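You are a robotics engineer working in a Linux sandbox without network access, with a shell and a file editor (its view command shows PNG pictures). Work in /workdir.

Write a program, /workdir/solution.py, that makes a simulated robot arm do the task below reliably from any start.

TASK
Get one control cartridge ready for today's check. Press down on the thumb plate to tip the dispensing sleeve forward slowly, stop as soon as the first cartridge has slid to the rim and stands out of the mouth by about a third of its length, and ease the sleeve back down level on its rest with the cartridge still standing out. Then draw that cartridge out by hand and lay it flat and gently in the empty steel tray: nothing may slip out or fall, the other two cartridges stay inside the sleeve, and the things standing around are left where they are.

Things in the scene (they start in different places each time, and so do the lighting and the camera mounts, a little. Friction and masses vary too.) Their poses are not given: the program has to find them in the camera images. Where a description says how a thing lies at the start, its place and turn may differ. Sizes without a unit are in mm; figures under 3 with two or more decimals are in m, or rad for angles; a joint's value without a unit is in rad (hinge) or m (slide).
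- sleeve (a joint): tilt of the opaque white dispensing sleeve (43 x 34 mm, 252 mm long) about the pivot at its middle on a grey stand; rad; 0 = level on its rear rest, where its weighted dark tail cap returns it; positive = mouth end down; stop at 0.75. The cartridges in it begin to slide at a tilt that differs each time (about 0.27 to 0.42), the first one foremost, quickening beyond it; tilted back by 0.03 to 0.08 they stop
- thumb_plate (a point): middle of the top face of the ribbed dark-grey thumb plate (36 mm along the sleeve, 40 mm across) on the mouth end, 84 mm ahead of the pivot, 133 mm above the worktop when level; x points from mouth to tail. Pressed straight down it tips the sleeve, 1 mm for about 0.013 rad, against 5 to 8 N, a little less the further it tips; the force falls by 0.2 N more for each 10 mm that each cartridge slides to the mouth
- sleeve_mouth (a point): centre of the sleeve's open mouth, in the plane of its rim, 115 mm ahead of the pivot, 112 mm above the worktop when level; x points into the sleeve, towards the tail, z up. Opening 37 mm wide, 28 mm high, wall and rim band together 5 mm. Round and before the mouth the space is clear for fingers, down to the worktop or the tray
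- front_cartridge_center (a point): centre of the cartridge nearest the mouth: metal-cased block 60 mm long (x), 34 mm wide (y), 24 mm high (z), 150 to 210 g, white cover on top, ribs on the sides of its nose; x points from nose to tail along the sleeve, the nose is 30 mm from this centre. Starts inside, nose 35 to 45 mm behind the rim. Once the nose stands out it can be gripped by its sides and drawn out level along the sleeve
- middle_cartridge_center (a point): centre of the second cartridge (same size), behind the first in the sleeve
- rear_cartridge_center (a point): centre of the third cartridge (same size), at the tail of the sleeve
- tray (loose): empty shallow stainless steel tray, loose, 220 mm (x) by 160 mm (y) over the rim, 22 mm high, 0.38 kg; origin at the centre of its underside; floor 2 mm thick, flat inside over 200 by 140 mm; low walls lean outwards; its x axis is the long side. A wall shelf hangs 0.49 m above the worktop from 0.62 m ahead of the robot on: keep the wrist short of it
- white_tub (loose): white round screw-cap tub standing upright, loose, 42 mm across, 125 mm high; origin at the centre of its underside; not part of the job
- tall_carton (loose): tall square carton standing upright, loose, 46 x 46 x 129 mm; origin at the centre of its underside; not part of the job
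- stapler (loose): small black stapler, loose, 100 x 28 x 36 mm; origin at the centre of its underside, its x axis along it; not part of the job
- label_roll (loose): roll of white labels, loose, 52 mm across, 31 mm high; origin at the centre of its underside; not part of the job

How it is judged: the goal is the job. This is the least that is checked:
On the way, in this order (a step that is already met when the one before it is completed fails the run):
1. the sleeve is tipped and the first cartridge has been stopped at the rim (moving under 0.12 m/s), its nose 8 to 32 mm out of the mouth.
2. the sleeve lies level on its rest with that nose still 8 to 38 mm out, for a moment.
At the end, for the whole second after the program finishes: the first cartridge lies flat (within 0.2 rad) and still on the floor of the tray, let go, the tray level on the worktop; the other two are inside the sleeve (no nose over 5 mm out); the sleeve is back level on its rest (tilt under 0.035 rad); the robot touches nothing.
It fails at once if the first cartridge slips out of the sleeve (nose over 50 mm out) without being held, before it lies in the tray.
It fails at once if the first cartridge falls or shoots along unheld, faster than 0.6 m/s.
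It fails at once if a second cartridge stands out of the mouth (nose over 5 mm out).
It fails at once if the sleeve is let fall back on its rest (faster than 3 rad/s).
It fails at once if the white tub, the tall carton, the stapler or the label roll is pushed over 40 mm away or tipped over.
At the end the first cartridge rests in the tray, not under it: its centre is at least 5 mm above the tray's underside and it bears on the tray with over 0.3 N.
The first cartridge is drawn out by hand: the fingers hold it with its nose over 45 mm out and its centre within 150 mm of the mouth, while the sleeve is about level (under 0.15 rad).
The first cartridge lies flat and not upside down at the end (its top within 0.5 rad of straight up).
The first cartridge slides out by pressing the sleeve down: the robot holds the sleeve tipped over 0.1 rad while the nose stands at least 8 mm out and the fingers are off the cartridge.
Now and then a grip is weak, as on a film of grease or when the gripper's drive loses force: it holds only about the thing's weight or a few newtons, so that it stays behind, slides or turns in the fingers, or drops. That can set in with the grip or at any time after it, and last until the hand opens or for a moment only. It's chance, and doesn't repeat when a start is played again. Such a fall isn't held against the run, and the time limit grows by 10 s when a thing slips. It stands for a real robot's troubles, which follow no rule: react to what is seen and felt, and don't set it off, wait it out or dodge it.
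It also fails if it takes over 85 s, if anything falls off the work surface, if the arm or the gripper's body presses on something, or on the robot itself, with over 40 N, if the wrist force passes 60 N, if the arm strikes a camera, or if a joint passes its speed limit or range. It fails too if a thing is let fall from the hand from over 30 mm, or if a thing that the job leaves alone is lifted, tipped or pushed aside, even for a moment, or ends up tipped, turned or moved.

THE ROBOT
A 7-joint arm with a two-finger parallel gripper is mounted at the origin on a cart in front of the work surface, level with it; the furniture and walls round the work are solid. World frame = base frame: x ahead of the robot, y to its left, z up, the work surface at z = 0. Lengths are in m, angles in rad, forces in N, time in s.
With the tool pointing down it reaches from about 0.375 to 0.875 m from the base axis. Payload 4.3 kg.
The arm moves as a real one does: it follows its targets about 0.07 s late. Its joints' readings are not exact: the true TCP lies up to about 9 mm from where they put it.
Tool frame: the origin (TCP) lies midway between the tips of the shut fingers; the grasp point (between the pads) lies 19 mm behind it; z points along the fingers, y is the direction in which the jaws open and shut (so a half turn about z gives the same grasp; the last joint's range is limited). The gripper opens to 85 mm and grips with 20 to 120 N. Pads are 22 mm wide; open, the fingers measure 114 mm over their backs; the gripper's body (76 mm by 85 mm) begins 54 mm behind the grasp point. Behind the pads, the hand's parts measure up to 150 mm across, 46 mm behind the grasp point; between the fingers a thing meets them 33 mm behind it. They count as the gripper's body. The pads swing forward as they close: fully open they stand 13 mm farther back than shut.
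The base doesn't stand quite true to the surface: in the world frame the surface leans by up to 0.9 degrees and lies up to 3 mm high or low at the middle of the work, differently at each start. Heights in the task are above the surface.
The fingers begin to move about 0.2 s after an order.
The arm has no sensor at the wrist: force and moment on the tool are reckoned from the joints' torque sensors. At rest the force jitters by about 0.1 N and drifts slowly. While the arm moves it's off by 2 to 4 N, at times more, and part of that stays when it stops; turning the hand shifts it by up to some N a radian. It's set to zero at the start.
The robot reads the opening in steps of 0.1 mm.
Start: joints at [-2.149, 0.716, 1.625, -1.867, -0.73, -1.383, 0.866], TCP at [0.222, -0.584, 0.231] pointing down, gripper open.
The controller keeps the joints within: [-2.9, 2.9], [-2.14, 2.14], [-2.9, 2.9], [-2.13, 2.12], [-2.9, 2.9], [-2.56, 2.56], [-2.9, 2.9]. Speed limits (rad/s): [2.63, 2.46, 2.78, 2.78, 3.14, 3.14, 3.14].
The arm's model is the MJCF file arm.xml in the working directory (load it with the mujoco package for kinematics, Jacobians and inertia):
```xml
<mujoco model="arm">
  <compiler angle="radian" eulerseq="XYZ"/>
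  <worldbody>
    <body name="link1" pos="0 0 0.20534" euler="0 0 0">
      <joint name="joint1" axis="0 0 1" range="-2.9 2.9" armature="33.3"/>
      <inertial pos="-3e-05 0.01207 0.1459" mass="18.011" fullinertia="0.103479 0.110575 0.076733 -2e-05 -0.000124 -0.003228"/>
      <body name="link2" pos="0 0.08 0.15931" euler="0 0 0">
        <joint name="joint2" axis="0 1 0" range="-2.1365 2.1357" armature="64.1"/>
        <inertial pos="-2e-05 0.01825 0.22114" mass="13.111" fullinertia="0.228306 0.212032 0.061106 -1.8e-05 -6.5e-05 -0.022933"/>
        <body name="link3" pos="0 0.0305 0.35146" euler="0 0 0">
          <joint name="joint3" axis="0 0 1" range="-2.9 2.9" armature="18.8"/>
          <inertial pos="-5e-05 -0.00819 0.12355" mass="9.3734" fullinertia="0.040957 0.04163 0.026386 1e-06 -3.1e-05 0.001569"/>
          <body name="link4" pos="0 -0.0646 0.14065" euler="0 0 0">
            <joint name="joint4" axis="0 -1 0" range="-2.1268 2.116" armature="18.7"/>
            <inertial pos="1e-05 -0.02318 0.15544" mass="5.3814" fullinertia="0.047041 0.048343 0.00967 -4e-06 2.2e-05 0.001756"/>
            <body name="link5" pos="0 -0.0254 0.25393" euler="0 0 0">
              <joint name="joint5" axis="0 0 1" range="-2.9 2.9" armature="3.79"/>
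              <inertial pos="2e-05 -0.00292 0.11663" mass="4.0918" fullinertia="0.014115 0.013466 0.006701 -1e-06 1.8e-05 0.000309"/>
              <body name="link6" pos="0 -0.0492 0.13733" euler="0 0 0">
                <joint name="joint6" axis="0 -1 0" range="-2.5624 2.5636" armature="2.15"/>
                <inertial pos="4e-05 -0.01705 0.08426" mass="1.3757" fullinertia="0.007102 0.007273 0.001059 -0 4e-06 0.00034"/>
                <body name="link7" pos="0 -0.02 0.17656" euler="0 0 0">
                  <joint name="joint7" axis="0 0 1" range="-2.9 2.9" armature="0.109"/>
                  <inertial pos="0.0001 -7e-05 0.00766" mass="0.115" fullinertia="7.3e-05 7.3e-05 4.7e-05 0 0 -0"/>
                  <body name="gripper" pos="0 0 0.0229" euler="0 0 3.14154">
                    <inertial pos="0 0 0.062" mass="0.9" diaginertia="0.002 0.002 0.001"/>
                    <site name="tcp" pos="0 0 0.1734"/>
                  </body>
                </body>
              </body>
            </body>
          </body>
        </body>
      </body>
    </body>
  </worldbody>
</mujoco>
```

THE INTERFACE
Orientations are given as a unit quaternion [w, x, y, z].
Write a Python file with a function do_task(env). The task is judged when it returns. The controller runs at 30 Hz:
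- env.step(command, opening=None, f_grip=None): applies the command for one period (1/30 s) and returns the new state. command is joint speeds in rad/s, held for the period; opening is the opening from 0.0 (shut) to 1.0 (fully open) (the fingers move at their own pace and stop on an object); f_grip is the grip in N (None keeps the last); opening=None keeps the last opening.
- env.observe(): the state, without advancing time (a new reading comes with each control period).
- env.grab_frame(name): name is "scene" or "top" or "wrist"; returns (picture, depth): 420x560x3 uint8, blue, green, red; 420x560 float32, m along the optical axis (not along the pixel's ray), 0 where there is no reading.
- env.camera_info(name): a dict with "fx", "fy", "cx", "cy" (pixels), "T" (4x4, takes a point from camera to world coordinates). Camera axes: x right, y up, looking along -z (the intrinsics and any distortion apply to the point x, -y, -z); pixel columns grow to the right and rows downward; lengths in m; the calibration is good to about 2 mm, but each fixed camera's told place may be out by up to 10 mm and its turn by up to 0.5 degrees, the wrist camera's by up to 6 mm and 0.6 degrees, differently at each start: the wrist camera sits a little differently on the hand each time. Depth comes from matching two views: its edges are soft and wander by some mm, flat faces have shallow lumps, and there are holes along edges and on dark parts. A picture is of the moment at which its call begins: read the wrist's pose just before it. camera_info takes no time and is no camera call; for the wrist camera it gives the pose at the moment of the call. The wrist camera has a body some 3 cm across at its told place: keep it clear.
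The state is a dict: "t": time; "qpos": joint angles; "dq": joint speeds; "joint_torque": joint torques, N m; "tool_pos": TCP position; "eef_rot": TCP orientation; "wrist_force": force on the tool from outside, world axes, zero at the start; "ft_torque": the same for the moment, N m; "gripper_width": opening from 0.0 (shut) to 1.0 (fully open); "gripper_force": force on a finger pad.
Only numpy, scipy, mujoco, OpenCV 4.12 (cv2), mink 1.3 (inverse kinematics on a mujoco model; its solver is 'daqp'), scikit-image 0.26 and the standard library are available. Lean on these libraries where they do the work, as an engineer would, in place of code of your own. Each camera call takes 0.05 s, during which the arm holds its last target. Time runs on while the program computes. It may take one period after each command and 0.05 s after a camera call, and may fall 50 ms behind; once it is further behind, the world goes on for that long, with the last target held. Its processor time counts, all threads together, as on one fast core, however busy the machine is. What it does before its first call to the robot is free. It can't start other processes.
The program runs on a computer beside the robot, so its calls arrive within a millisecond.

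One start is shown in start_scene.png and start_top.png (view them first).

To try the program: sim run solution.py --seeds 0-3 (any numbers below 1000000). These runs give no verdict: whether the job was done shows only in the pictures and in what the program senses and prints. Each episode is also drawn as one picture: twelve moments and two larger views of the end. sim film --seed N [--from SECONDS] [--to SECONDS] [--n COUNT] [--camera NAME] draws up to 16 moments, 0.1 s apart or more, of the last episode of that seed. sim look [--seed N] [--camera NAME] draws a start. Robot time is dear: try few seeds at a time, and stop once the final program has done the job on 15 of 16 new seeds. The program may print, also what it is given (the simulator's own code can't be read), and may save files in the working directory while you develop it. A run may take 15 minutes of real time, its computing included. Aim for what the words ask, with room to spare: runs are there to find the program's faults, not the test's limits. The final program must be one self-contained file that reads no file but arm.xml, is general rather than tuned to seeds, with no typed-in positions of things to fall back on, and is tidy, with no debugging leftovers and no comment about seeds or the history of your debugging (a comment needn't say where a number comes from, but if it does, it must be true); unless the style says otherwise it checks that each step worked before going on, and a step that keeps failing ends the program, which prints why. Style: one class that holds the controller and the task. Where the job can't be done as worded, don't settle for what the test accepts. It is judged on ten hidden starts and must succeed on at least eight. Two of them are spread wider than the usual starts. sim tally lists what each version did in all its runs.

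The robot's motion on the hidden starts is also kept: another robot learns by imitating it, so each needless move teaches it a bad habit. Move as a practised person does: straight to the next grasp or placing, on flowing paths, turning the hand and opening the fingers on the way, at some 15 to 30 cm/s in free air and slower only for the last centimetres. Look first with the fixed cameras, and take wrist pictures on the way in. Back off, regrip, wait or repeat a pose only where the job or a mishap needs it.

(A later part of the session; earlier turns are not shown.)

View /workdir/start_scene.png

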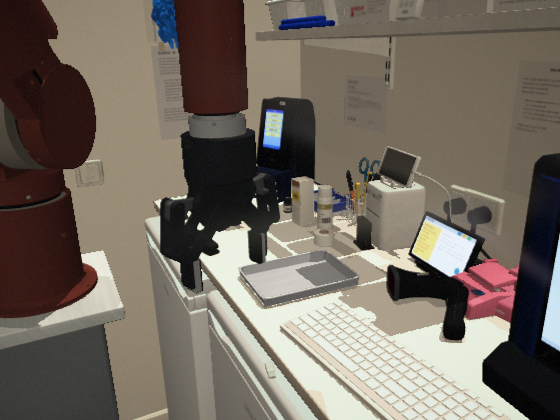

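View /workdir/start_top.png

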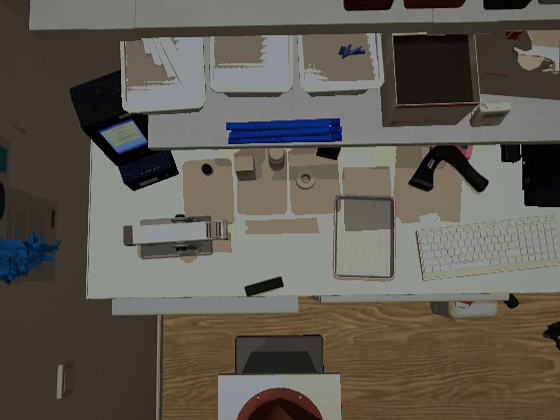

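```bash
cd /workdir; cat > show.py <<'E'
import sys
from ld import *
S=[];I=[]
for tag in sys.argv[1:]:
    D=pickle.load(open(f'd/r{tag}.pkl','rb'));L=D['log'];g=lambda k:np.array([l[k] for l in L]);t=g('t')
    S+=[(tag+' F',t,g('wrist_force')),('grip N, width mm, speed cm/s',t,np.c_[g('gripper_force'),g('gripper_width')*85,np.linalg.norm(np.gradient(g('tool_pos'),t,axis=0),axis=1)*100])]
    J=[cv2.putText(v.colour[80:400,130:430].copy(),'%.1f'%v.time,(0,20),0,.7,(0,0,255),2) for v in D['views'][2:]];I+=J+[J[0]*0]*(-len(J)%6)
cv2.imwrite('a.png',plot(S,h=200));cv2.imwrite('b.png',grid(I,6))
E
python show.py 32505 18297 91593 20610; python - <<'E'
import pickle,numpy as np
np.set_printoptions(precision=3,suppress=True,linewidth=220)
for tag in (32505,18297,91593,20610):
    D=pickle.load(open(f'd/r{tag}.pkl','rb'));T=np.array(D['track'])[-24:];print(T[:,0]);print(T[:,1]);print((T[:,2]*1e3).round(1));print(np.polyfit(T[-9:-2,0]-T[-3,0]-.05,T[-9:-2,2],2)*[2,1,1])
    print(np.array([[l['t']-T[-3,0]-.05,l['cmd'][2]*1e3,l['tool_pos'][2]*1e3] for l in D['log'] if T[-3,0]<l['t']<=T[-2,0]]).T)
E
```

View /workdir/a.png

View /workdir/b.png

View /workdir/pics/film_20_1.png

```text
[ 7.3    7.383  7.467  7.55   7.633  7.717  7.8    7.883  7.967  8.05   8.133  8.217  8.267  8.317  8.367  8.417  8.467  8.517  8.567  8.617  8.667  8.717  9.267 12.583]
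[0.308 0.31  0.312 0.314 0.317 0.32  0.322 0.324 0.325 0.328 0.33  0.332 0.334 0.336 0.337 0.337 0.336 0.336 0.337 0.337 0.336 0.336 0.26  0.003]
[-36.8 -36.8 -36.8 -36.8 -36.8 -36.9 -36.8 -36.9 -36.9 -36.8 -36.6 -35.6 -35.1 -33.9 -32.5 -30.7 -28.7 -26.2 -23.3 -20.1 -16.7 -12.8  23.2  24.6]
[ 0.141  0.088 -0.009]
[[  0.033   0.067   0.1     0.133   0.167   0.2     0.233   0.267   0.3     0.333   0.367   0.4     0.433   0.467   0.5  ]
 [112.048 114.927 117.811 119.023 119.102 119.181 119.259 119.338 119.417 119.495 119.574 119.653 119.732 119.81  119.889]
 [111.722 111.717 111.728 111.976 112.855 114.211 115.639 116.844 117.671 118.16  118.408 118.528 118.557 118.586 118.711]]
[10.658 10.742 10.825 10.908 10.992 11.075 11.158 11.242 11.325 11.408 11.492 11.575 11.658 11.708 11.758 11.808 11.858 11.908 11.958 12.008 12.058 12.108 12.658 15.975]
[0.353 0.355 0.357 0.36  0.362 0.366 0.369 0.37  0.371 0.376 0.378 0.381 0.383 0.384 0.386 0.386 0.387 0.387 0.387 0.387 0.387 0.387 0.294 0.003]
[-43.1 -43.2 -43.1 -43.1 -42.7 -42.9 -43.1 -42.6 -42.7 -43.    nan -42.5 -41.3 -40.2 -38.8 -37.  -34.9 -32.4 -29.3 -26.  -22.2 -18.1  15.8  16.8]
[ 0.16   0.095 -0.013]
[[  0.033   0.067   0.1     0.133   0.167   0.2     0.233   0.267   0.3     0.333   0.367   0.4     0.433   0.467   0.5  ]
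 [107.144 110.001 112.87  114.941 115.02  115.098 115.177 115.255 115.334 115.412 115.491 115.57  115.648 115.727 115.805]
 [109.33  109.333 109.396 109.82  110.774 112.305 113.94  115.266 116.093 116.494 116.67  116.684 116.687 116.686 116.683]]
[ 9.05   9.133  9.217  9.3    9.383  9.467  9.55   9.633  9.717  9.8    9.85   9.9    9.95  10.    10.05  10.1   10.15  10.2   10.25  10.3   10.35  10.4   10.917 14.133]
[0.352 0.354 0.356 0.359 0.361 0.365 0.365 0.369 0.37  0.373 0.374 0.376 0.376 0.376 0.376 0.377 0.377 0.376 0.377 0.376 0.376 0.377 0.27  0.003]
[-36.8 -36.8 -36.9 -36.8 -36.9 -36.9 -36.7 -36.9 -36.7 -36.1 -35.5 -34.5 -33.4 -32.  -30.3 -28.1 -25.7 -23.2 -20.2 -16.9 -13.4  -9.5  14.6  13.6]
[ 0.127  0.087 -0.005]
[[  0.033   0.067   0.1     0.133   0.167   0.2     0.233   0.267   0.3     0.333   0.367   0.4     0.433   0.467]
 [106.935 109.809 112.691 112.769 112.848 112.927 113.005 113.084 113.163 113.241 113.32  113.399 113.477 113.556]
 [104.823 104.876 105.167 106.12  107.908 109.961 111.719 112.901 113.475 113.698 113.8   113.834 113.827 113.868]]
[ 7.892  7.975  8.058  8.142  8.225  8.308  8.392  8.475  8.558  8.642  8.725  8.808  8.892  8.942  8.992  9.042  9.092  9.142  9.192  9.242  9.292  9.342  9.925 12.942]
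[0.301 0.304 0.305 0.308 0.311 0.313 0.316 0.318 0.319 0.323 0.324 0.328 0.329 0.331 0.332 0.333 0.333 0.333 0.333 0.333 0.333 0.333 0.242 0.001]
[-45.6 -45.7 -45.8 -45.7 -45.7 -45.9 -45.6 -45.8 -45.8 -45.7 -45.5 -45.1 -44.  -42.8 -41.4 -39.7 -37.4 -34.9 -31.8 -28.4 -24.5 -20.3  19.2  20.3]
[ 0.159  0.096 -0.016]
[[  0.033   0.067   0.1     0.133   0.167   0.2     0.233   0.267   0.3     0.333   0.367   0.4     0.433   0.467   0.5     0.533]
 [112.309 114.958 117.842 120.728 120.959 121.037 121.116 121.195 121.273 121.352 121.431 121.51  121.588 121.667 121.746 121.824]
 [112.667 112.667 112.666 112.732 113.457 115.045 116.962 118.671 119.894 120.568 120.885 120.974 120.968 120.968 120.968 120.967]]
```

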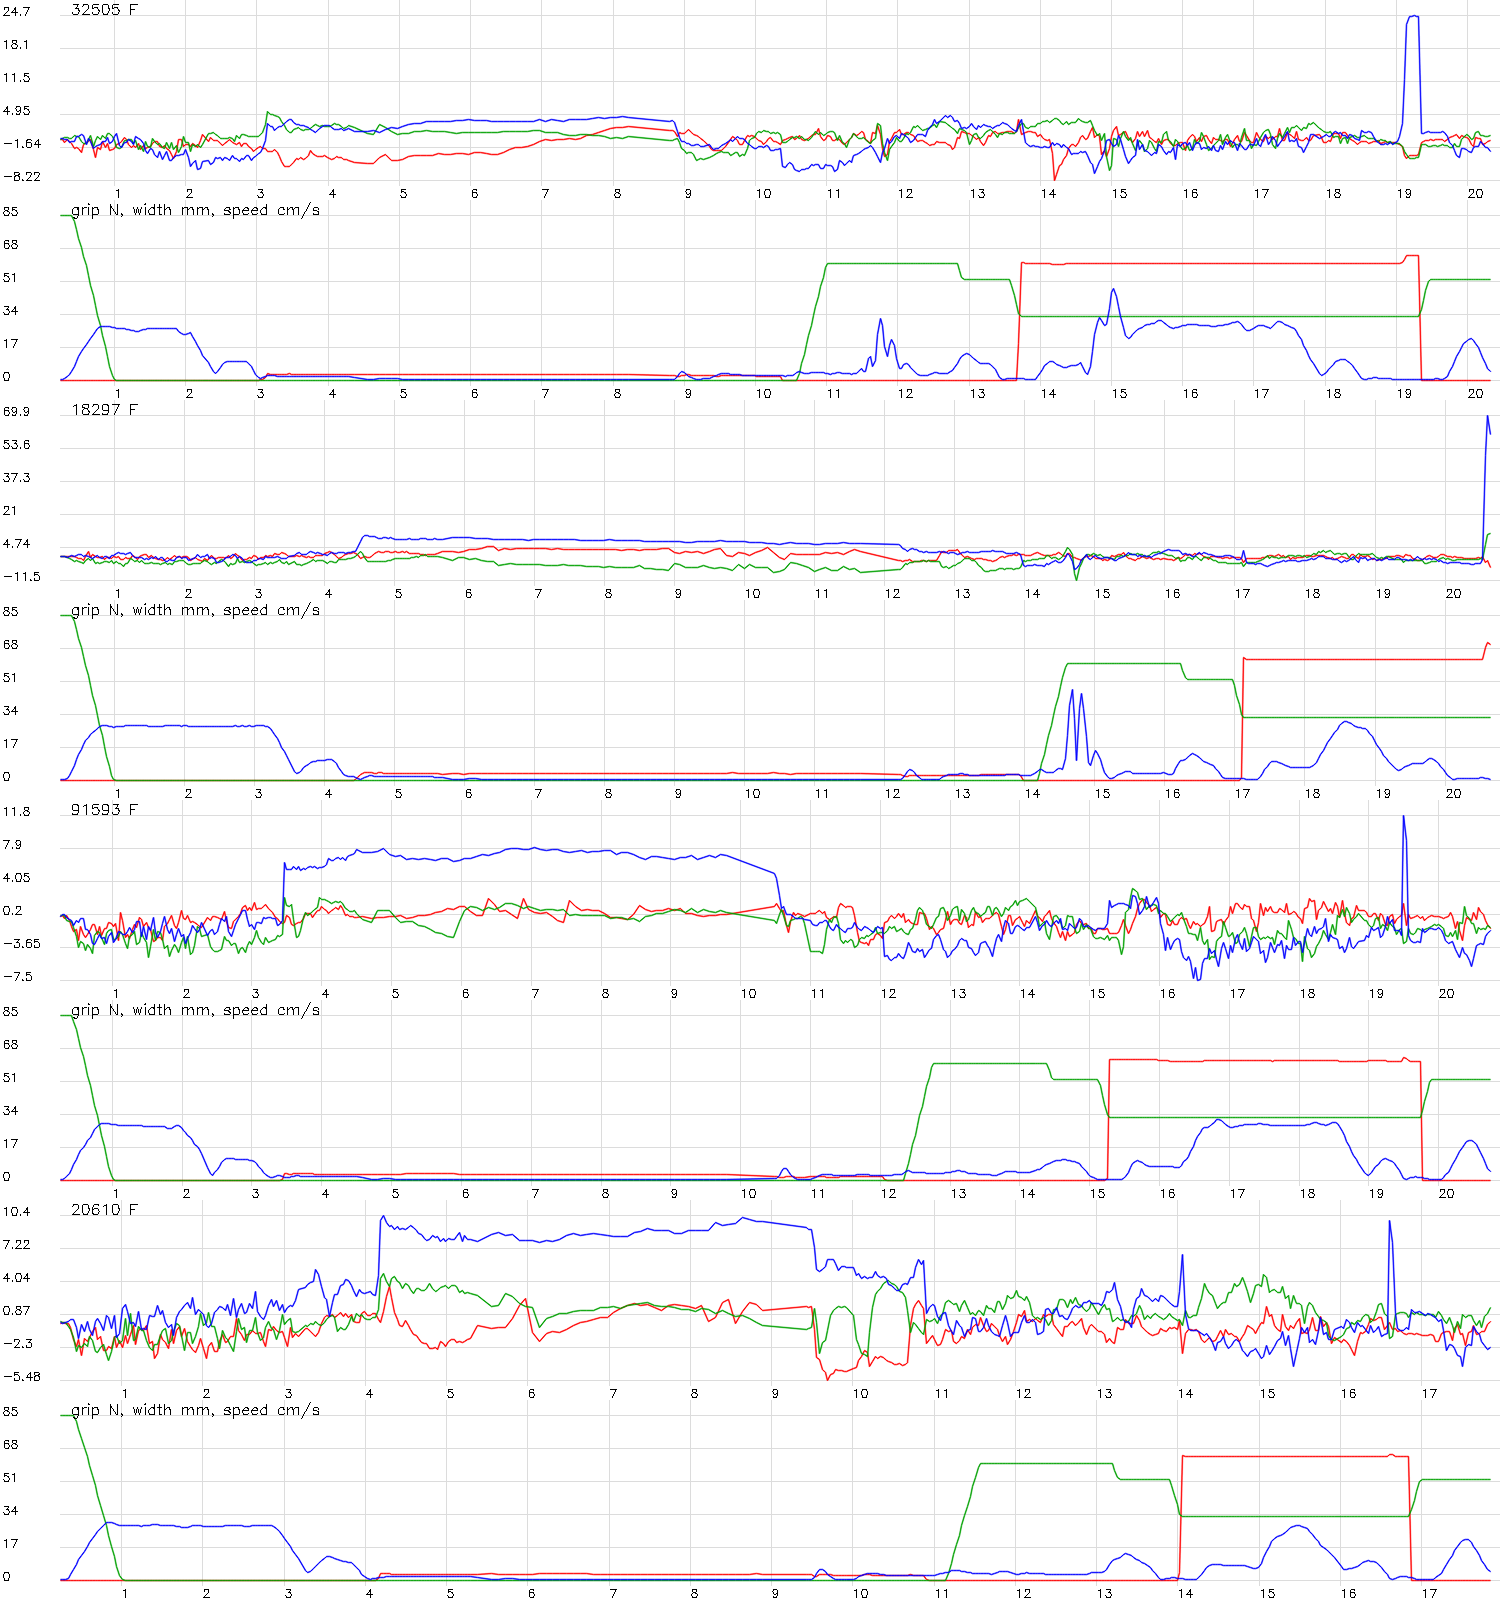

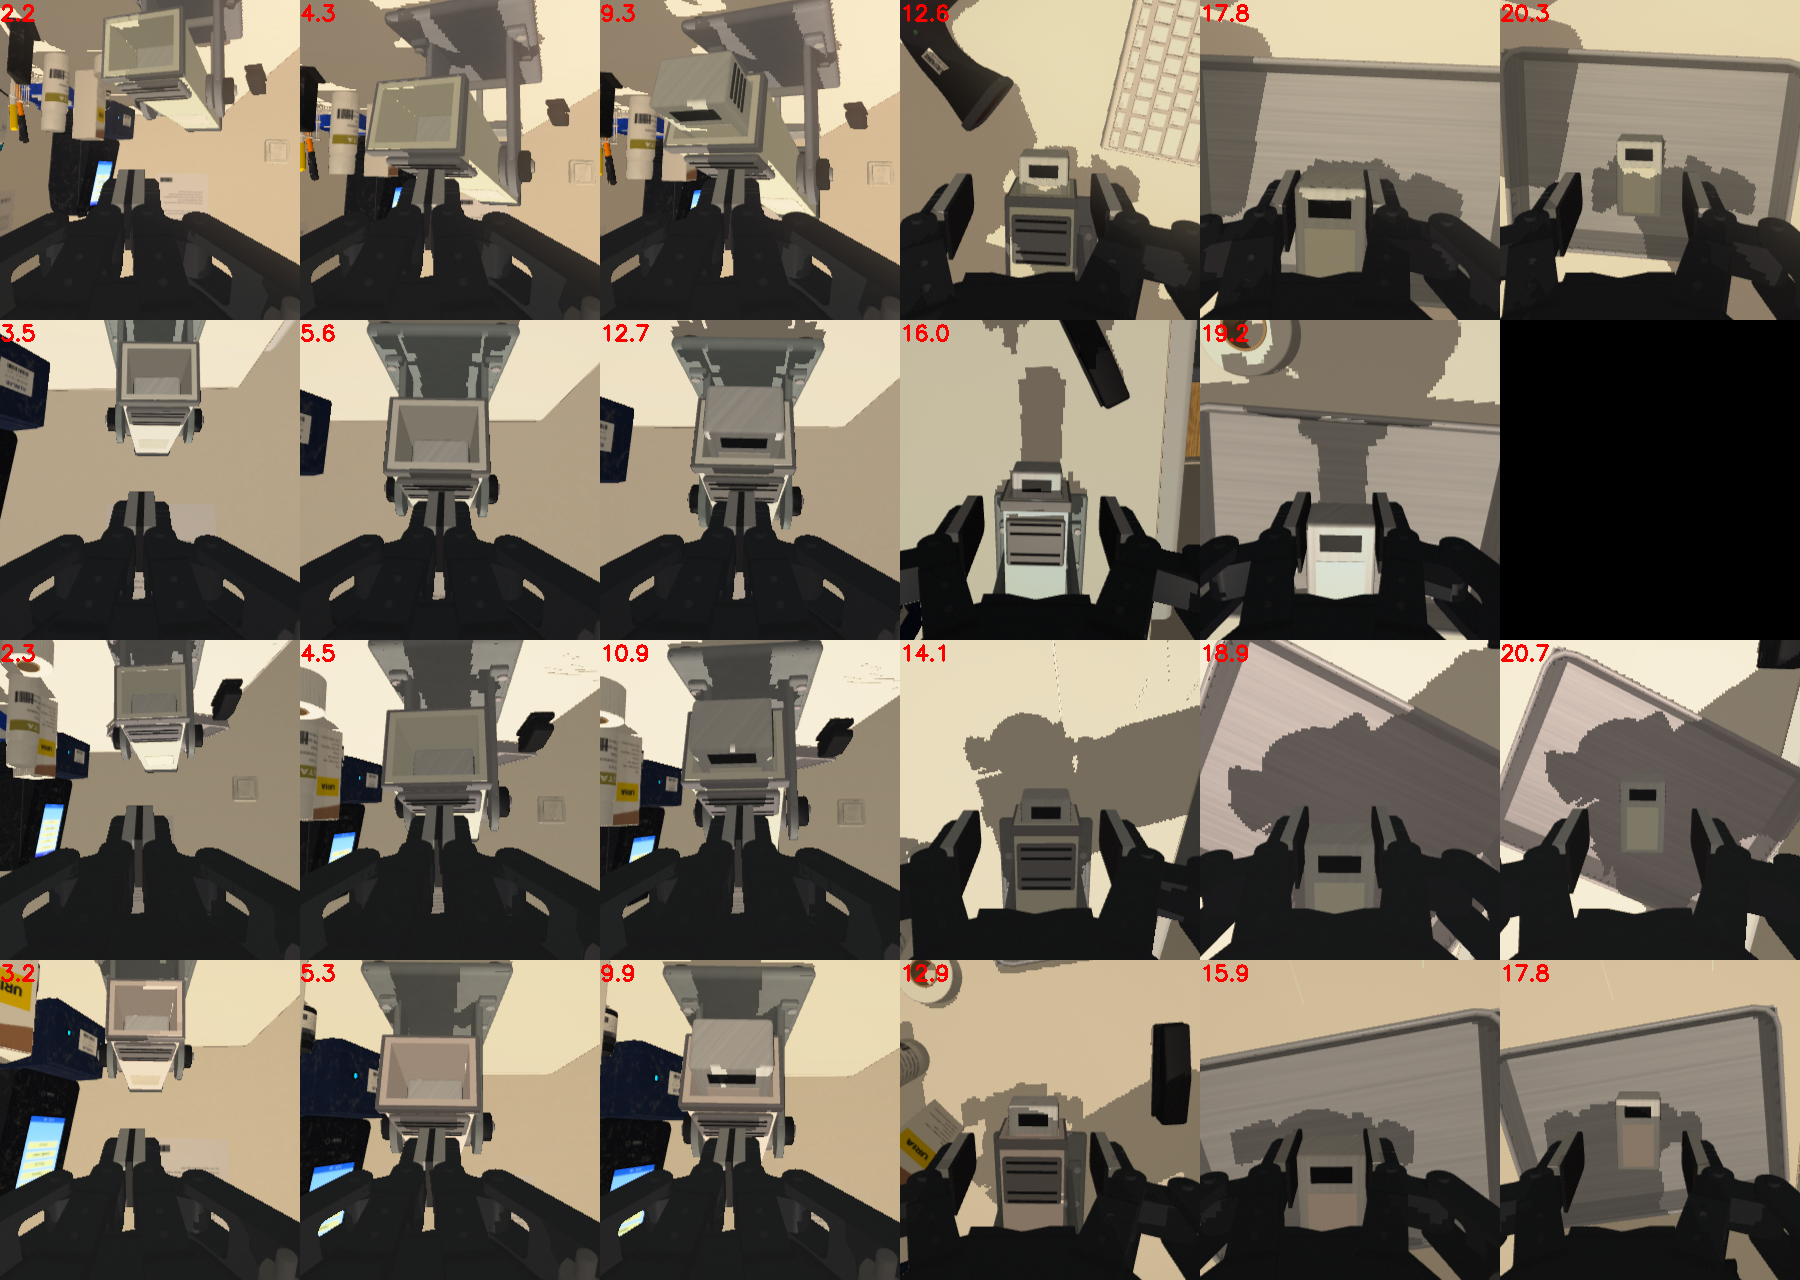

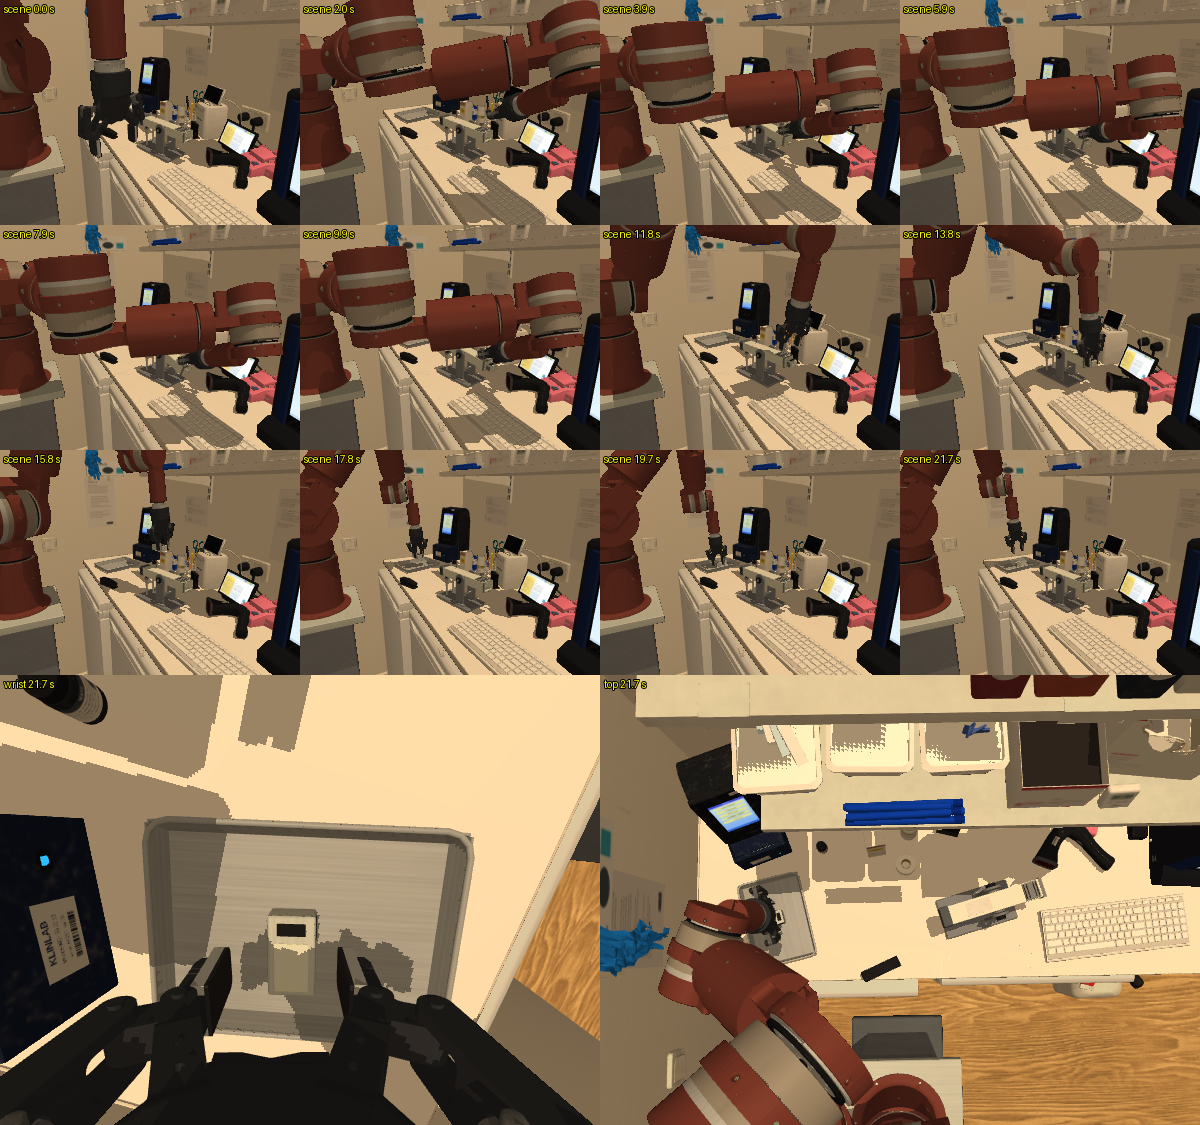

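```bash
cd /workdir; python - <<'E'
from v import *
for i in (0,1,5):
  d=pickle.load(open(f'd/s{i}.pkl','rb'))
  P=cloud(*d['top'][1:])[d['top'][1]>0]
  for z in np.arange(.2,1.0,.08):
    S=P[(abs(P[:,2]-z)<.04)&(P[:,0]>.2)&(P[:,0]<.58)&(P[:,1]>.2)]
    if len(S): print(i,round(z,2),len(S),np.percentile(S[:,1],[0,2,10,50]).round(3),S[S[:,1].argmin()].round(2))
E
python - <<'E'
s=open('/workdir/solution.py').read()
def rep(a,b):
    global s
    assert s.count(a)==1,a
    s=s.replace(a,b)
def between(a,b,new):
    global s
    i=s.index(a);j=s.index(b,i);s=s[:i]+new+s[j:]
rep("SHELF_X - 0.065","SHELF_X - 0.07"); rep("GRIP = 60.0","GRIP = 45.0\nJOINT_SPEED = 1.6")
rep("WRIST_X_MAX + 0.015","WRIST_X_MAX + 0.01")
rep("TRAY_HALF = np.array([0.110, 0.080])\n","WINDOW = np.array([0.021, 0.0, 0.012])   # dark window in its cover, cartridge frame\nTRAY_HALF, TRAY_HEIGHT = np.array([0.110, 0.080]), 0.022\n")
rep("TIP_RATE = 0.028","TIP_RATE = 0.025");rep("0.020, 0.013","0.021, 0.013");rep("= 0.10, 0.10 ","= 0.12, 0.10 ");rep("BRAKE_EFFECT = 1.05 ","BRAKE_EFFECT = 1.25 ")
rep("m/s^2\n","""m/s^2

# Carrying
OVER_SLEEVE = 0.19                       # TCP height at which even a dangling cartridge clears it
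TAIL_FIRST = 0.06                        # slope on landing: the cartridge can give by turning in the pads
""")
between('        spec = mujoco.MjSpec','    # ------------','''        self.spec = mujoco.MjSpec.from_file("arm.xml")
        box, capsule = mujoco.mjtGeom.mjGEOM_BOX, mujoco.mjtGeom.mjGEOM_CAPSULE
        spec.worldbody.add_geom(name="shelf", type=box, size=[0.2, 1.5, 0.1], pos=[SHELF_X + 0.2, 0, SHELF_Z + 0.1])
        spec.worldbody.add_body(mocap=True).add_geom(name="wall", type=box, size=[1, 0.1, 1], pos=[0, 0.1, 0])
        spec.body("link6").add_geom(name="wrist", type=capsule, size=[0.05, 0, 0], fromto=[0, -0.02, 0, 0, 0.115, 0])
        model = spec.compile()
        self.arm = mink.Configuration(model)
        self.tool_task = mink.FrameTask("tcp", "site", position_cost=1.0, orientation_cost=0.1)
        self.elbow_task = mink.PostureTask(model, cost=[0, 0, 0.05, 0, 0, 0, 0], gain=0.15)
        self.limits = [
            mink.ConfigurationLimit(model, gain=0.2, min_distance_from_limits=0.03),
            mink.VelocityLimit(model, {f"joint{i}": JOINT_SPEED for i in range(1, 8)}),
            mink.CollisionAvoidanceLimit(model, [(["wrist"], ["shelf", "wall"])], gain=0.15 * DT,
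                                         minimum_distance_from_collisions=0.018,
                                         collision_detection_distance=0.2)]

        self.state = env.observe()
        self.home = self.state["qpos"].copy()
        self.arm.update(self.home)
        self.pos, self.rot = self.tool_pose()        # commanded pose of the TCP
        self.vel = np.zeros(3)
        self.mount_error = np.zeros(3)               # of the wrist camera, tool frame
        self.pivot = self.heading = None             # the sleeve
        self.tray = self.tray_axes = None
        self.obstacles = None                        # points of everything on the worktop

'''.replace("self.spec","spec"))
rep('''    def solve(self, arm, pos, rot):
        """Advance the model `arm` one''','''    def solve(self, pos, rot):
        """Advance the arm's model one''')
rep("max(arm.q[2]","max(self.arm.q[2]");rep("solve_ik(arm,","solve_ik(self.arm,");rep("        arm.integrate","        self.arm.integrate");rep("self.solve(self.arm, ","self.solve(")
rep("10 * (np.hypot(x, y) - 0.46) + 0.4 *","9 * (np.hypot(x, y) - 0.465) + 0.45 *")
between("    def move(self","    def width(",'''    def path(self, points, rot=None, speed=0.28, end_speed=0.0):
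        """Poses, one a period, on the Bezier curve with control `points`, from the present velocity on."""
        accel, turn_rate = 0.55, 0.6
        start_speed = np.linalg.norm(self.vel)
        lead = [self.pos + 0.12 * self.vel] if start_speed > 0.01 else []
        curve = BPoly(np.array([self.pos, *lead, *points])[:, None], [0, 1])(np.linspace(0, 1, 300))
        along = np.r_[0, np.cumsum(np.linalg.norm(np.diff(curve, axis=0), axis=1) + 1e-9)]
        left = along[-1] - along
        swing = Rotation.from_matrix((self.rot if rot is None else rot) @ self.rot.T).as_rotvec()
        # The slowing down tapers off, because the arm overshoots a hard stop.
        stopping = np.minimum(2 * accel * left, 0.24 * left + 12 * left ** 2)
        ramps = np.sqrt(np.minimum(start_speed ** 2 + 2 * accel * along, end_speed ** 2 + stopping))
        while True:
            pace = np.minimum(speed, ramps)
            times = np.r_[0, np.cumsum(2 * np.diff(along) / (pace[1:] + pace[:-1]))]
            if times[-1] * turn_rate >= np.linalg.norm(swing * [1, 1, 0.7]):
                break
            speed *= 0.95
        shares = np.linspace(0, 1, int(times[-1] / DT) + 2)[1:]
        places = np.transpose([np.interp(shares * times[-1], times, axis) for axis in curve.T])
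        return zip(places, turn(smooth(shares)[:, None] * swing) @ self.rot)

    def move(self, points, rot=None, speed=0.28, end_speed=0.0, width=None, until=None):
        """Follow a path; if `until` comes true on the way, come to rest and return False."""
        for pose in self.path(points, rot, speed, end_speed):
            self.step(*pose, width)
            if until is not None and until():
                while np.linalg.norm(self.vel) > 0.01:
                    self.step(self.pos + 0.75 * DT * self.vel)
                return False
        return True

    def can_reach(self, points, rot):
        """Rehearse a move on the arm's model."""
        start = self.arm.q
        calm = all(abs(self.solve(*pose)).max() < 0.99 * JOINT_SPEED for pose in self.path(points, rot))
        error = self.tool_task.compute_error(self.arm)
        self.arm.update(start)
        return calm and np.linalg.norm(error[:3]) < 0.002 and np.linalg.norm(error[3:]) < 0.03

''')
between("    def touch_down(","    # ------------",'''    def touch_down(self, travel):
        """Sink until the load bears on something, by `travel` at the most."""
        lowest = self.pos[2] - travel
        forces = [self.state["wrist_force"][2]]
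        while self.pos[2] > lowest and forces[-1] < np.median(forces[-15:]) + 3:
            self.step(self.pos - 0.007 * DT * UP)
            forces.append(self.state["wrist_force"][2])

    def clearance(self, pos, rot, width):
        """Least distance from the hand, taken as a set of balls, to the things on the worktop."""
        balls = [[0.071, 0.005, -0.144, 0.025]] + [[0, 0, -back, 0.045] for back in (0.1, 0.15, 0.2, 0.25)]
        for side in (-1, 1):
            balls += [[0, side * 0.052, -0.085, 0.016]]
            if width > 0:
                balls += [[0, side * (width / 2 + 0.002), -0.014, 0.011],
                          [0, side * (width / 2 + 0.014), -0.052, 0.018]]
        balls = np.array(balls)
        return np.min(self.obstacles.query(pos + balls[:, :3] @ rot.T)[0] - balls[:, 3])

''')
between("        edges = [(","        outline =",'''        tip, gap_half = -0.0155, 0.043
        edges = [([0.0092, gap_half + 0.007, tip], [0.0092, gap_half, tip], [1, 0, 0]),
                 ([PAD_HALF, gap_half, tip], [-PAD_HALF, gap_half, tip], [0, -1, 0]),
                 ([-PAD_HALF, gap_half, tip], [-PAD_HALF, gap_half, tip - 0.02], [0, -1, 0])]
''')
rep('''        return relief[ndimage.binary_erosion(bench & (height > 0.009) & (height < 0.16))]
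''','''        self.map_obstacles(relief[ndimage.binary_erosion(bench & (height > 0.012) & (height < 0.16))])
        wall = points[bench & (points[..., 0] < SHELF_X) & (points[..., 1] > 0) & (abs(height - 0.3) < 0.1), 1]
        self.arm.data.mocap_pos[0, 1] = np.median(wall) if len(wall) > 500 else 2.0

    def map_obstacles(self, tops):
        """Things count as solid down to the worktop, but for the sleeve's overhanging mouth end."""
        x, y, _ = ((tops - self.pivot) @ self.axes()).T
        overhang = (abs(x - RIM) < 0.05) & (abs(y) < 0.04)
        tops, overhang = (a[~overhang | (tops[:, 2] > PIVOT_HEIGHT)] for a in (tops, overhang))
        depth = np.where(overhang, 2 * RIM_TOP, tops[:, 2])
        ring = np.exp(2j * np.pi * np.arange(160) / 160)
        ring = np.c_[ring.real, ring.imag]
        rim = np.c_[TRAY_HALF * ring / abs(ring).max(1, keepdims=True), np.full(len(ring), TRAY_HEIGHT)]
        solids = [tops - share * depth[:, None] * UP for share in (0, 0.25, 0.5, 0.75)]
        self.obstacles = cKDTree(np.vstack([*solids, self.tray + rim @ self.tray_axes.T]))
''')
rep("self.tray_heading = heading","self.tray_axes = turn(heading * UP)")
rep('''        """Fit the level sleeve's pose to its top face in a wrist picture."""
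''','''        """Fit the level sleeve's pose to its top face in a wrist picture; the rest of the map follows."""
        before = self.pivot
''')
rep('''            self.pivot = mouth - RIM * self.axes()[:, 0]
''','''            self.pivot = mouth - RIM * self.axes()[:, 0]
        self.tray += self.pivot - before
        self.map_shift += self.pivot - before
''')
rep("# points of everything on the worktop\n","# points of everything on the worktop\n        self.map_shift = np.zeros(3)                 # their correction by the wrist camera\n")
rep("query(pos + balls","query(pos - self.map_shift + balls")
between("    def read_hand(","    # ------------",'''    def read_hand(self, view):
        """Centre and axes, in the tool frame, of a cartridge held by its nose, from its profile."""
        points = self.cloud(view, np.s_[120:380, 235:310:2]).reshape(-1, 3)
        local = (points[points[:, 2] > self.tray[2] + 0.03] - view.tool_pos) @ view.tool_rot
        local = local[(abs(local - [-0.01, 0, -0.01]) < [0.04, 0.009, 0.03]).all(1)]
        if len(local) < 100:
            raise RuntimeError("the cartridge is not to be seen between the fingers")
        fits = []
        for droop in np.arange(-0.5, 1.9, 0.02):
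            axes = attitude(0) @ turn([0, -droop, 0])
            x, _, z = (local @ axes).T
            nose, top = np.percentile([x, z], 93, axis=1) - 0.0003
            misfit = np.min(np.abs([x - nose, z - top, z - top + SIZE[2]]), axis=0)
            centre = axes @ [nose - SIZE[0] / 2, 0, top - SIZE[2] / 2]
            fits.append((np.minimum(misfit, 0.004).mean(), centre, axes))
        return min(fits, key=lambda fit: fit[0])[1:]

    def floor_height(self, view):
        points = self.cloud(view, np.s_[::4, ::4]).reshape(-1, 3)
        floor = points[(abs((points - self.tray) @ self.tray_axes) < [0.07, 0.05, 0.015]).all(1), 2]
        if len(floor) < 50:
            raise RuntimeError("the tray's floor is not to be seen")
        return np.median(floor)

    def find_cartridge(self, view, near):
        """Centre and axes of the loose cartridge closest to `near`: a raised patch the size of a face."""
        points = self.cloud(view).astype(np.float32)
        valid = np.isfinite(points[..., 2])
        weight = cv2.GaussianBlur(valid.astype(np.float32), (0, 0), 2)[..., None]
        soft = cv2.GaussianBlur(np.nan_to_num(points), (0, 0), 2) / np.maximum(weight, 1e-6)
        normals = np.cross(*np.gradient(soft, axis=(0, 1)))
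        level = abs(normals[..., 2]) > 0.72 * np.linalg.norm(normals, axis=-1)
        labels, _ = ndimage.label(ndimage.binary_opening(level & (abs(soft[..., 2] - self.tray[2] - 0.053) < 0.039),
                                                         iterations=2))
        found = []
        for label, box in enumerate(ndimage.find_objects(labels), 1):
            box = tuple(slice(max(side.start - 6, 0), side.stop + 6) for side in box)
            patch = labels[box] == label
            if patch.sum() > 150:
                pose = self.fit_face(soft[box][patch], points[box][ndimage.binary_dilation(patch, iterations=5)])
                if pose is not None:
                    found.append(pose)
        return min(found, key=lambda pose: np.linalg.norm(pose[0] - near), default=None)

    def fit_face(self, core, around):
        """Cartridge pose if the flat patch `core`, grown into `around`, is a face that wasn't there before."""
        flat = core
        for _ in range(3):
            middle = flat.mean(0)
            frame = np.linalg.eigh(np.cov(flat.T))[1]
            off = abs((core - middle) @ frame[:, 0])
            flat = core[off <= np.percentile(off, 75)]
        local = (around - middle) @ frame
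        outline = local[abs(local[:, 0]) < 0.002, 1:].astype(np.float32)
        if len(outline) < 100:
            return None
        corners = middle + cv2.boxPoints(cv2.minAreaRect(outline)) @ frame[:, 1:].T
        edges = sorted(np.diff(corners[:3], axis=0), key=np.linalg.norm, reverse=True)
        lengths = np.linalg.norm(edges, axis=1)
        misfits = [np.linalg.norm(lengths - np.delete(SIZE, upright)) for upright in range(3)]
        if min(misfits) > 0.008 or self.obstacles.query(corners.mean(0) - self.map_shift)[0] < 0.005:
            return None
        upright = int(np.argmin(misfits))
        normal = frame[:, 0] * np.sign(frame[2, 0])
        axes = np.insert(edges / lengths[:, None], upright, normal, axis=0).T
        axes[:, 1] *= np.sign(np.linalg.det(axes))
        return corners.mean(0) - SIZE[upright] / 2 * normal, axes

    def find_cover(self, view, centre, axes):
        """Turn `axes` so that z is the cover: the broad face that shows the window, else the hidden one."""
        over = np.diag([1.0, -1.0, -1.0])
        if axes[:, 2] @ (view.pos - centre) < 0:
            axes = axes @ over
        spots = np.array([[0, -0.004, 0], [0, 0.004, 0], [0, -0.0135, 0], [0, 0.0135, 0], [-0.009, 0, 0]])
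        tries = np.array([(WINDOW + spots + [dx, dy, 0]) * [end, 1, 1] for end in (1, -1)
                          for dx in (-0.003, 0, 0.003) for dy in (-0.002, 0, 0.002)])
        seen = self.brightness(view, centre + tries @ axes.T)
        return axes if np.max(seen[:, 2:].min(1) - seen[:, :2].max(1)) > 0.5 else axes @ over

''')
between("    def grasp_attitude(","def do_task",'''    def grasp_attitude(self):
        """Leaning a little off the rim, or as it must to keep the wrist short of the shelf while drawing."""
        ahead, left, _ = self.axes().T
        furthest = max((self.pivot + (RIM + out) * ahead)[0] for out in (0.015, 0.06))
        leans = np.linspace(0.12, -0.08, 11)
        slants = np.maximum((furthest - WRIST_X_MAX) / WRIST + leans * ahead[0], 0)
        best = np.argmin(slants - 0.12 * leans)
        return attitude(self.heading, leans[best], slants[best] * left[0])

    def dropped(self):
        return self.width() < SIZE[2] - 0.006

    def grip_failing(self):
        return self.dropped() or self.state["gripper_force"] < GRIP / 3

    def look_at_nose(self):
        """Come upright over the mouth; how far the nose stands out, or None if no cartridge does."""
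        hover = self.pivot + self.axes() @ [RIM + 0.02, 0, 0.045]
        self.move([np.r_[self.pos[:2], hover[2] + 0.008], hover + 0.008 * UP, hover], self.grasp_attitude(),
                  speed=0.15, end_speed=0.03, width=0.056)
        view = self.look("wrist")
        self.refine_sleeve(view)
        nose = self.read_mouth(view, 0.0)[1]
        return nose if nose is not None and nose > 0.008 else None

    def draw(self, nose):
        """Grip the nose by its sides and draw the cartridge out level; False if the grip fails."""
        rot, ahead = self.grasp_attitude(), self.axes()[:, 0]
        out = max(PAD_HALF + 0.002 + 0.028 * max(rot[:, 2] @ ahead + 0.05, 0), nose - 0.015)
        grasp = self.pivot + self.axes() @ [RIM + out, 0, FLOOR + 0.004]
        self.move([grasp + 0.03 * UP, grasp], rot, speed=0.12)
        self.set_fingers(0.0, GRIP)
        clear = grasp + (SIZE[0] - nose + 0.005) * ahead + 0.001 * UP
        if not self.grip_failing() and self.move([clear], speed=0.07, end_speed=0.06, until=self.grip_failing):
            return True
        if not self.dropped():
            if (clear - self.pos) @ ahead < 0.012:
                return True
            self.move([grasp], speed=0.05)
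        self.set_fingers(0.056)
        return False

    def take_from_sleeve(self):
        """Returns the cartridge's pose in the hand, or None if it fell on being drawn."""
        for attempt in range(4):
            nose = self.look_at_nose()
            if nose is None and attempt == 0:
                raise RuntimeError("no cartridge stands out of the level sleeve")
            if nose is None:
                return None
            if self.draw(nose):
                centre = self.pivot + self.axes() @ [RIM + 0.005 + SIZE[0] / 2, 0, FLOOR + SIZE[2] / 2]
                return (centre - self.pos) @ self.rot, self.rot.T @ self.axes()
        raise RuntimeError("the cartridge keeps slipping from the fingers")

    def route(self, goal):
        """Control points of a path that comes down on `goal`, arching over whatever is in the way."""
        level = np.r_[goal[:2], max(self.pos[2], goal[2])]
        start = np.r_[self.pos[:2], level[2]]
        line = np.linspace(start, level, 20) - self.map_shift
        line[:, 2] = PIVOT_HEIGHT
        gaps = self.obstacles.query(line)[0]
        if gaps.min() > min(0.06, gaps[0] - 0.005, gaps[-1] - 0.005):
            return [start, level, goal]
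        start[2] = level[2] = OVER_SLEEVE + 0.02
        return [start, start, level, level, goal]

    def choose(self, options, hover_height):
        """The cheapest of (cost, pos, rot, width) hand poses that has room and can be reached."""
        ranked = []
        for cost, pos, rot, width in options:
            room = min(self.clearance(pos + rise * UP, rot, width) for rise in (0, hover_height))
            if room > -0.004:
                swing = Rotation.from_matrix(rot @ self.rot.T).magnitude()
                ranked.append((cost + swing + 150 * max(0.012 - room, 0), pos, rot, width))
        for _, pos, rot, width in sorted(ranked, key=lambda option: option[0]):
            if self.can_reach([*self.route(pos + hover_height * UP), pos], rot):
                return pos, rot, width
        raise RuntimeError("the hand cannot get to where the cartridge must be taken or put")

    def plan_placing(self, centre, axes):
        """Hand pose and opening that set the held cartridge down in the tray.

        Cover up if the hand can lean that far, else on the face that keeps the hand most upright."""
        faces = [axes[:, 2], *(sign * axes[:, i] for i in (0, 1) for sign in (1, -1)), -axes[:, 2]]
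        top = next(face for face in faces if face[2] < -0.62)
        lean = np.arctan2(-top[0], -top[2])
        height = abs(top @ axes) @ SIZE / 2
        width = min(abs(axes[1]) @ SIZE + 0.018, STROKE)
        heading = np.arctan2(self.rot[0, 1], -self.rot[1, 1])
        options = []
        for swing in np.arange(-7, 8) * 0.4:
            rot = attitude(heading + swing, lean - (TAIL_FIRST if top is faces[0] else 0))
            for shift in ([0, 0], [0.04, 0], [-0.04, 0], [0, 0.015], [0, -0.015]):
                spot = self.tray + self.tray_axes @ [*shift, height + 0.002]
                options.append((5 * np.linalg.norm(shift), spot - rot @ centre, rot, width))
        return self.choose(options, 0.06)

    def set_down(self, held, by_nose):
        """Carry the cartridge to the tray and let it go there; its axes then, or None if it fell."""
        for _ in range(3):
            goal, rot, width = self.plan_placing(*held)
            if not self.move(self.route(goal + 0.055 * UP), rot, end_speed=0.07, until=self.dropped):
                return None
            view = self.look("wrist")
            planned, held = held, self.read_hand(view) if by_nose else held
            if Rotation.from_matrix(planned[1] @ held[1].T).magnitude() < 0.12:
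                break
        centre, axes = rot @ held[0], rot @ held[1]
        lowest = min(centre[2] - abs(axes[2]) @ SIZE / 2, -PAD_HALF * abs(rot[2, 0]))
        goal[2] = self.floor_height(view) - lowest + 0.003
        free = self.state["wrist_force"][2]
        if self.move([goal], speed=0.1, end_speed=0.007, until=lambda: self.state["wrist_force"][2] > free + 8):
            self.touch_down(0.006)
        fell = self.dropped()
        self.set_fingers(width)
        return None if fell else axes

    def pick_up(self, centre, axes):
        """Take a loose cartridge so that setting it down turns its cover up, or a quarter turn that way.

        Returns its pose in the hand, or None if the grip failed."""
        for attempt in range(4):
            options = []
            for index, sign in ((1, 1), (1, -1), (0, 1), (0, -1)):
                jaw = sign * axes[:, index]
                if abs(jaw[2]) > 0.5:
                    continue
                heading = np.arctan2(jaw[0], -jaw[1])
                forward, _, up = axes[:, 2] @ turn(heading * UP)
                cover = np.arctan2(forward, up)
                for lean in (0, 0.4, -0.4, 0.8, -0.8):
                    if abs(lean - cover) < 0.85 or (up < -0.7 and np.cos(lean - cover) > -0.74):
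                        rot = attitude(heading, lean, -np.arcsin(jaw[2]))
                        pos = centre + 0.006 * rot[:, 2] + max(abs(axes[2]) @ SIZE / 2 - 0.02, 0) * UP
                        options.append((abs(lean) + 0.5 * (1 - index), pos, rot, min(SIZE[index] + 0.022, STROKE)))
            pos, rot, width = self.choose(options, 0.06)
            if attempt > 0 and Rotation.from_matrix(rot @ self.rot.T).magnitude() < 0.25:
                break
            self.move(self.route(pos + 0.06 * UP), rot, width=STROKE)
            view = self.look("wrist")
            centre, axes = self.find_cartridge(view, centre) or (centre, axes)
            axes = self.find_cover(view, centre, axes)
        self.move([pos + 0.04 * UP, pos], rot, speed=0.1, width=width)
        self.set_fingers(0.0, GRIP)
        if self.grip_failing():
            self.set_fingers(width)
            return None
        return (centre - pos) @ rot, rot.T @ axes

    def inspect(self, laid):
        """Lift the hand clear and find the cartridge; `laid` is how it was let go, None after a fall."""
        near = self.pos.copy()
        heading = np.arctan2(self.rot[0, 1], -self.rot[1, 1])
        if laid is not None:
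            self.move([near + 0.08 * UP], speed=0.2)
            view = self.look("wrist")
            pose = self.find_cartridge(view, near)
            if pose is not None:
                agreement = pose[1][:, 2] @ laid[:, 2]
                return pose if agreement > 0.9 else (pose[0], self.find_cover(view, *pose))
        for shift in (0, 0.12, -0.12):
            lookout = np.r_[min(near[0], WRIST_X_MAX - 0.02), near[1] - shift, OVER_SLEEVE]
            self.move([np.r_[self.pos[:2], OVER_SLEEVE], lookout], attitude(heading), width=STROKE)
            if self.width() < 0.9 * STROKE:
                self.set_fingers(STROKE)
            view = self.look("wrist")
            pose = self.find_cartridge(view, near)
            if pose is not None:
                return pose[0], self.find_cover(view, *pose)
        raise RuntimeError("the cartridge is not to be found")

    def run(self):
        self.survey()
        self.calibrate_wrist_camera()
        self.dispense()
        held = self.take_from_sleeve()
        for attempt in range(5):
            centre, axes = self.inspect(held and self.set_down(held, by_nose=attempt == 0))
            inside = abs((centre - self.tray) @ self.tray_axes)[:2] < TRAY_HALF - 0.015
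            if inside.all() and axes[2, 2] > np.cos(0.15):
                return
            held = self.pick_up(centre, axes)
        raise RuntimeError("the cartridge does not come to lie flat in the tray")


''')
open('/workdir/solution.py','w').write(s)
E
sed -i 's/s.arm.data,0,1,1.,None/s.arm.data,0,2,1.,None/' devtail.py off.py
python - <<'E'
s=open('/workdir/devtail.py').read()
s=s.replace("def do_task",'''    def read_hand(s,v):
        r=super().read_hand(v); print('hand t %.1f'%v.time,r[0]*1e3,Rotation.from_matrix(v.tool_rot@r[1]).as_euler('ZYX')); return r
    def inspect(s,l):
        r=super().inspect(l); print('inspect t %.1f'%s.state['t'],'FELL' if l is None else 'laid',(r[0]-s.tray)@s.tray_axes*1e3,'up',r[1][2]); return r
    def choose(s,*a):
        r=super().choose(*a); print('choose t %.1f'%s.state['t'],r[0],Rotation.from_matrix(r[1]@attitude(0)).as_euler('ZYX'),r[2]); return r
    def touch_down(s,t):
        z=s.pos[2]; super().touch_down(t); print('touch',round((z-s.pos[2])*1e3,1))
    def draw(s,n):
        r=super().draw(n)
        if not r: print('DRAW FAILED',s.state['t'])
        return r
def do_task''').replace("'shelf %.3f'%g('shelf').min()","'shelf %.3f'%g('shelf').min(),'vmax %.2f'%np.linalg.norm(np.gradient(g('tool_pos'),g('t'),axis=0),axis=1).max()")
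open('/workdir/devtail.py','w').write(s)
E
cat > off2.py <<'E'
from off import *
for i in range(12):
    s=K(E(i));s.survey();a=s.axes()[:,0];s.L=[];o=[]
    def rep(): o.append(np.max(s.L,0));s.L=[]
    t=time.process_time();R=s.press_attitude();t0=time.process_time()-t;room=min(s.clearance(s.press_point(t,R),R,0) for t in(0,.45));h=s.press_point(0,R)+.045*UP+.035*a;s.move([h+.03*UP+.06*a,h],R);s.move([s.press_point(0,R)]);rep()
    h=s.pivot+s.axes()@[RIM+.02,0,.045];s.move([np.r_[s.pos[:2],h[2]+.012],h+.012*UP,h],s.grasp_attitude());rep();s.move([h-.056*UP-.007*a]);s.move([s.pos+.045*a],end_speed=.06);rep()
    c=s.pivot + s.axes() @ [RIM + 0.035, 0,-.002];t=time.process_time();g,r,w=s.plan_placing((c-s.pos)@s.rot,s.rot.T@s.axes());t=time.process_time()-t
    P=(np.array([p for p,_ in s.path(s.route(g+.055*UP),r)])-s.pivot)@s.axes();k=(P[:,0]<RIM+.056)&(P[:,0]>TAIL-.015)&(abs(P[:,1])<.06);k2=k&(P[:,0]<RIM+.02)
    s.move(s.route(g+.055*UP),r);rep()
    print(i,'skew %.2f room %.3f'%(np.arctan2(R[1,0],R[0,0])-s.heading,room),*o,g-s.tray,'%.3f %.3f'%(t0,t),np.array([P[k,2].min(),P[k2,2].min()])-.021 if k.any() else '')
for tag in (32505,18297,91593,20610):
    D=pickle.load(open(f'd/r{tag}.pkl','rb'));s.tray=D['tray'];s.obstacles=cKDTree([[9,9,9]]);print(s.read_hand(D['views'][6])[0],s.floor_height(D['views'][6]));v=D['views'][-1];t=time.process_time();p=s.find_cartridge(v,s.tray)
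    if p: print(p[0]-s.tray,s.find_cover(v,*p)[2],time.process_time()-t)
E
python off2.py
```

```text
0 0.2 2049 [0.49  0.502 0.506 0.509] [0.49 0.49 0.2 ]
0 0.28 2458 [0.472 0.502 0.505 0.508] [0.45 0.47 0.28]
0 0.36 2790 [0.443 0.499 0.503 0.507] [0.45 0.44 0.35]
0 0.44 1395 [0.39  0.439 0.498 0.506] [0.47 0.39 0.47]
0 0.52 639 [0.373 0.376 0.393 0.461] [0.46 0.37 0.56]
0 0.6 1141 [0.368 0.37  0.373 0.392] [0.46 0.37 0.6 ]
0 0.68 191 [0.38  0.383 0.386 0.395] [0.46 0.38 0.64]
1 0.2 2315 [0.499 0.513 0.517 0.521] [0.46 0.5  0.22]
1 0.28 2466 [0.462 0.509 0.518 0.521] [0.47 0.46 0.31]
1 0.36 2803 [0.431 0.513 0.516 0.519] [0.46 0.43 0.39]
1 0.44 89 [0.399 0.403 0.406 0.436] [0.46 0.4  0.47]
1 0.52 269 [0.387 0.388 0.391 0.409] [0.44 0.39 0.56]
1 0.6 758 [0.387 0.388 0.39  0.401] [0.44 0.39 0.57]
5 0.2 2013 [0.47  0.5   0.505 0.508] [0.48 0.47 0.24]
5 0.28 2350 [0.463 0.503 0.505 0.507] [0.48 0.46 0.25]
5 0.36 2680 [0.483 0.5   0.503 0.506] [0.48 0.48 0.4 ]
5 0.44 1056 [0.389 0.409 0.491 0.505] [0.45 0.39 0.47]
5 0.52 747 [0.371 0.373 0.384 0.459] [0.44 0.37 0.56]
5 0.6 1182 [0.369 0.371 0.372 0.394] [0.45 0.37 0.59]
5 0.68 7 [0.398 0.398 0.399 0.4  ] [0.45 0.4  0.64]
0 skew 0.00 room 0.019 [0.    0.001 0.38  0.842] [0.    0.001 0.38  0.976] [0.    0.    0.38  0.355] [0.    0.    0.38  0.824] [-0.002 -0.023  0.006] 0.009 0.024 
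1 skew -0.32 room 0.019 [0.001 0.032 0.38  0.826] [0.    0.013 0.38  0.685] [0.    0.    0.38  0.308] [0.    0.004 0.38  1.163] [ 0.006 -0.023  0.006] 0.015 0.029 [-0.004  0.031]
2 skew 0.00 room 0.020 [0.    0.014 0.38  0.848] [0.002 0.062 0.38  1.6  ] [0.    0.    0.38  0.349] [0.    0.    0.38  0.716] [-0.001 -0.023  0.006] 0.007 0.021 
3 skew -0.07 room 0.021 [0.    0.001 0.38  0.821] [0.   0.   0.38 0.64] [0.    0.    0.38  0.387] [0.    0.001 0.38  1.322] [ 0.003 -0.023  0.006] 0.011 0.024 [0.002 0.036]
4 skew 0.00 room 0.025 [0.    0.001 0.38  0.84 ] [0.    0.001 0.38  0.859] [0.    0.    0.38  0.322] [0.    0.    0.38  0.556] [-0.002 -0.023  0.006] 0.008 0.021 
5 skew 0.00 room 0.021 [0.    0.009 0.38  0.81 ] [0.    0.    0.38  0.607] [0.   0.   0.38 0.31] [0.    0.001 0.38  1.222] [ 0.    -0.023  0.006] 0.015 0.026 [0.001 0.033]
6 skew -0.07 room 0.018 [0.    0.001 0.38  0.842] [0.    0.001 0.38  0.855] [0.    0.    0.38  0.305] [0.    0.    0.38  0.517] [ 0.001 -0.023  0.006] 0.007 0.022 
7 skew 0.00 room 0.021 [0.    0.001 0.38  0.821] [0.    0.001 0.38  1.036] [0.    0.    0.38  0.481] [0.    0.001 0.38  1.199] [-0.    -0.023  0.006] 0.012 0.029 [0.002 0.033]
8 skew 0.00 room 0.023 [0.    0.001 0.38  0.843] [0.    0.001 0.38  1.138] [0.    0.    0.38  0.355] [0.    0.    0.38  0.875] [ 0.004 -0.023  0.006] 0.007 0.019 
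9 skew -0.18 room 0.018 [0.    0.001 0.38  0.826] [0.    0.004 0.38  0.796] [0.    0.    0.38  0.404] [0.    0.001 0.38  0.939] [ 0.005 -0.023  0.006] 0.009 0.026 [0.002 0.036]
10 skew 0.00 room 0.020 [0.    0.001 0.38  0.84 ] [0.    0.001 0.38  1.011] [0.    0.    0.38  0.315] [0.    0.    0.38  0.605] [-0.001 -0.023  0.006] 0.008 0.022 
11 skew 0.00 room 0.024 [0.    0.001 0.38  0.816] [0.    0.001 0.38  1.11 ] [0.    0.    0.38  0.547] [0.    0.001 0.38  1.463] [ 0.001 -0.023  0.006] 0.017 0.027 [0.002 0.034]
[-0.022  0.    -0.012] 0.0011091641118038953
[ 0.001 -0.001  0.015] [-0.003 -0.018  1.   ] 0.02838439199999998
[-0.028  0.    -0.01 ] -0.0008920446656251468
[-0.031  0.    -0.009] -0.0020527453801747475
[ 0.001 -0.     0.016] [ 0.003 -0.007  1.   ] 0.023149187999999654
[-0.025  0.    -0.01 ] 0.0016354100061536925
[ 0.    -0.001  0.015] [0.01  0.015 1.   ] 0.023909968999999975
```

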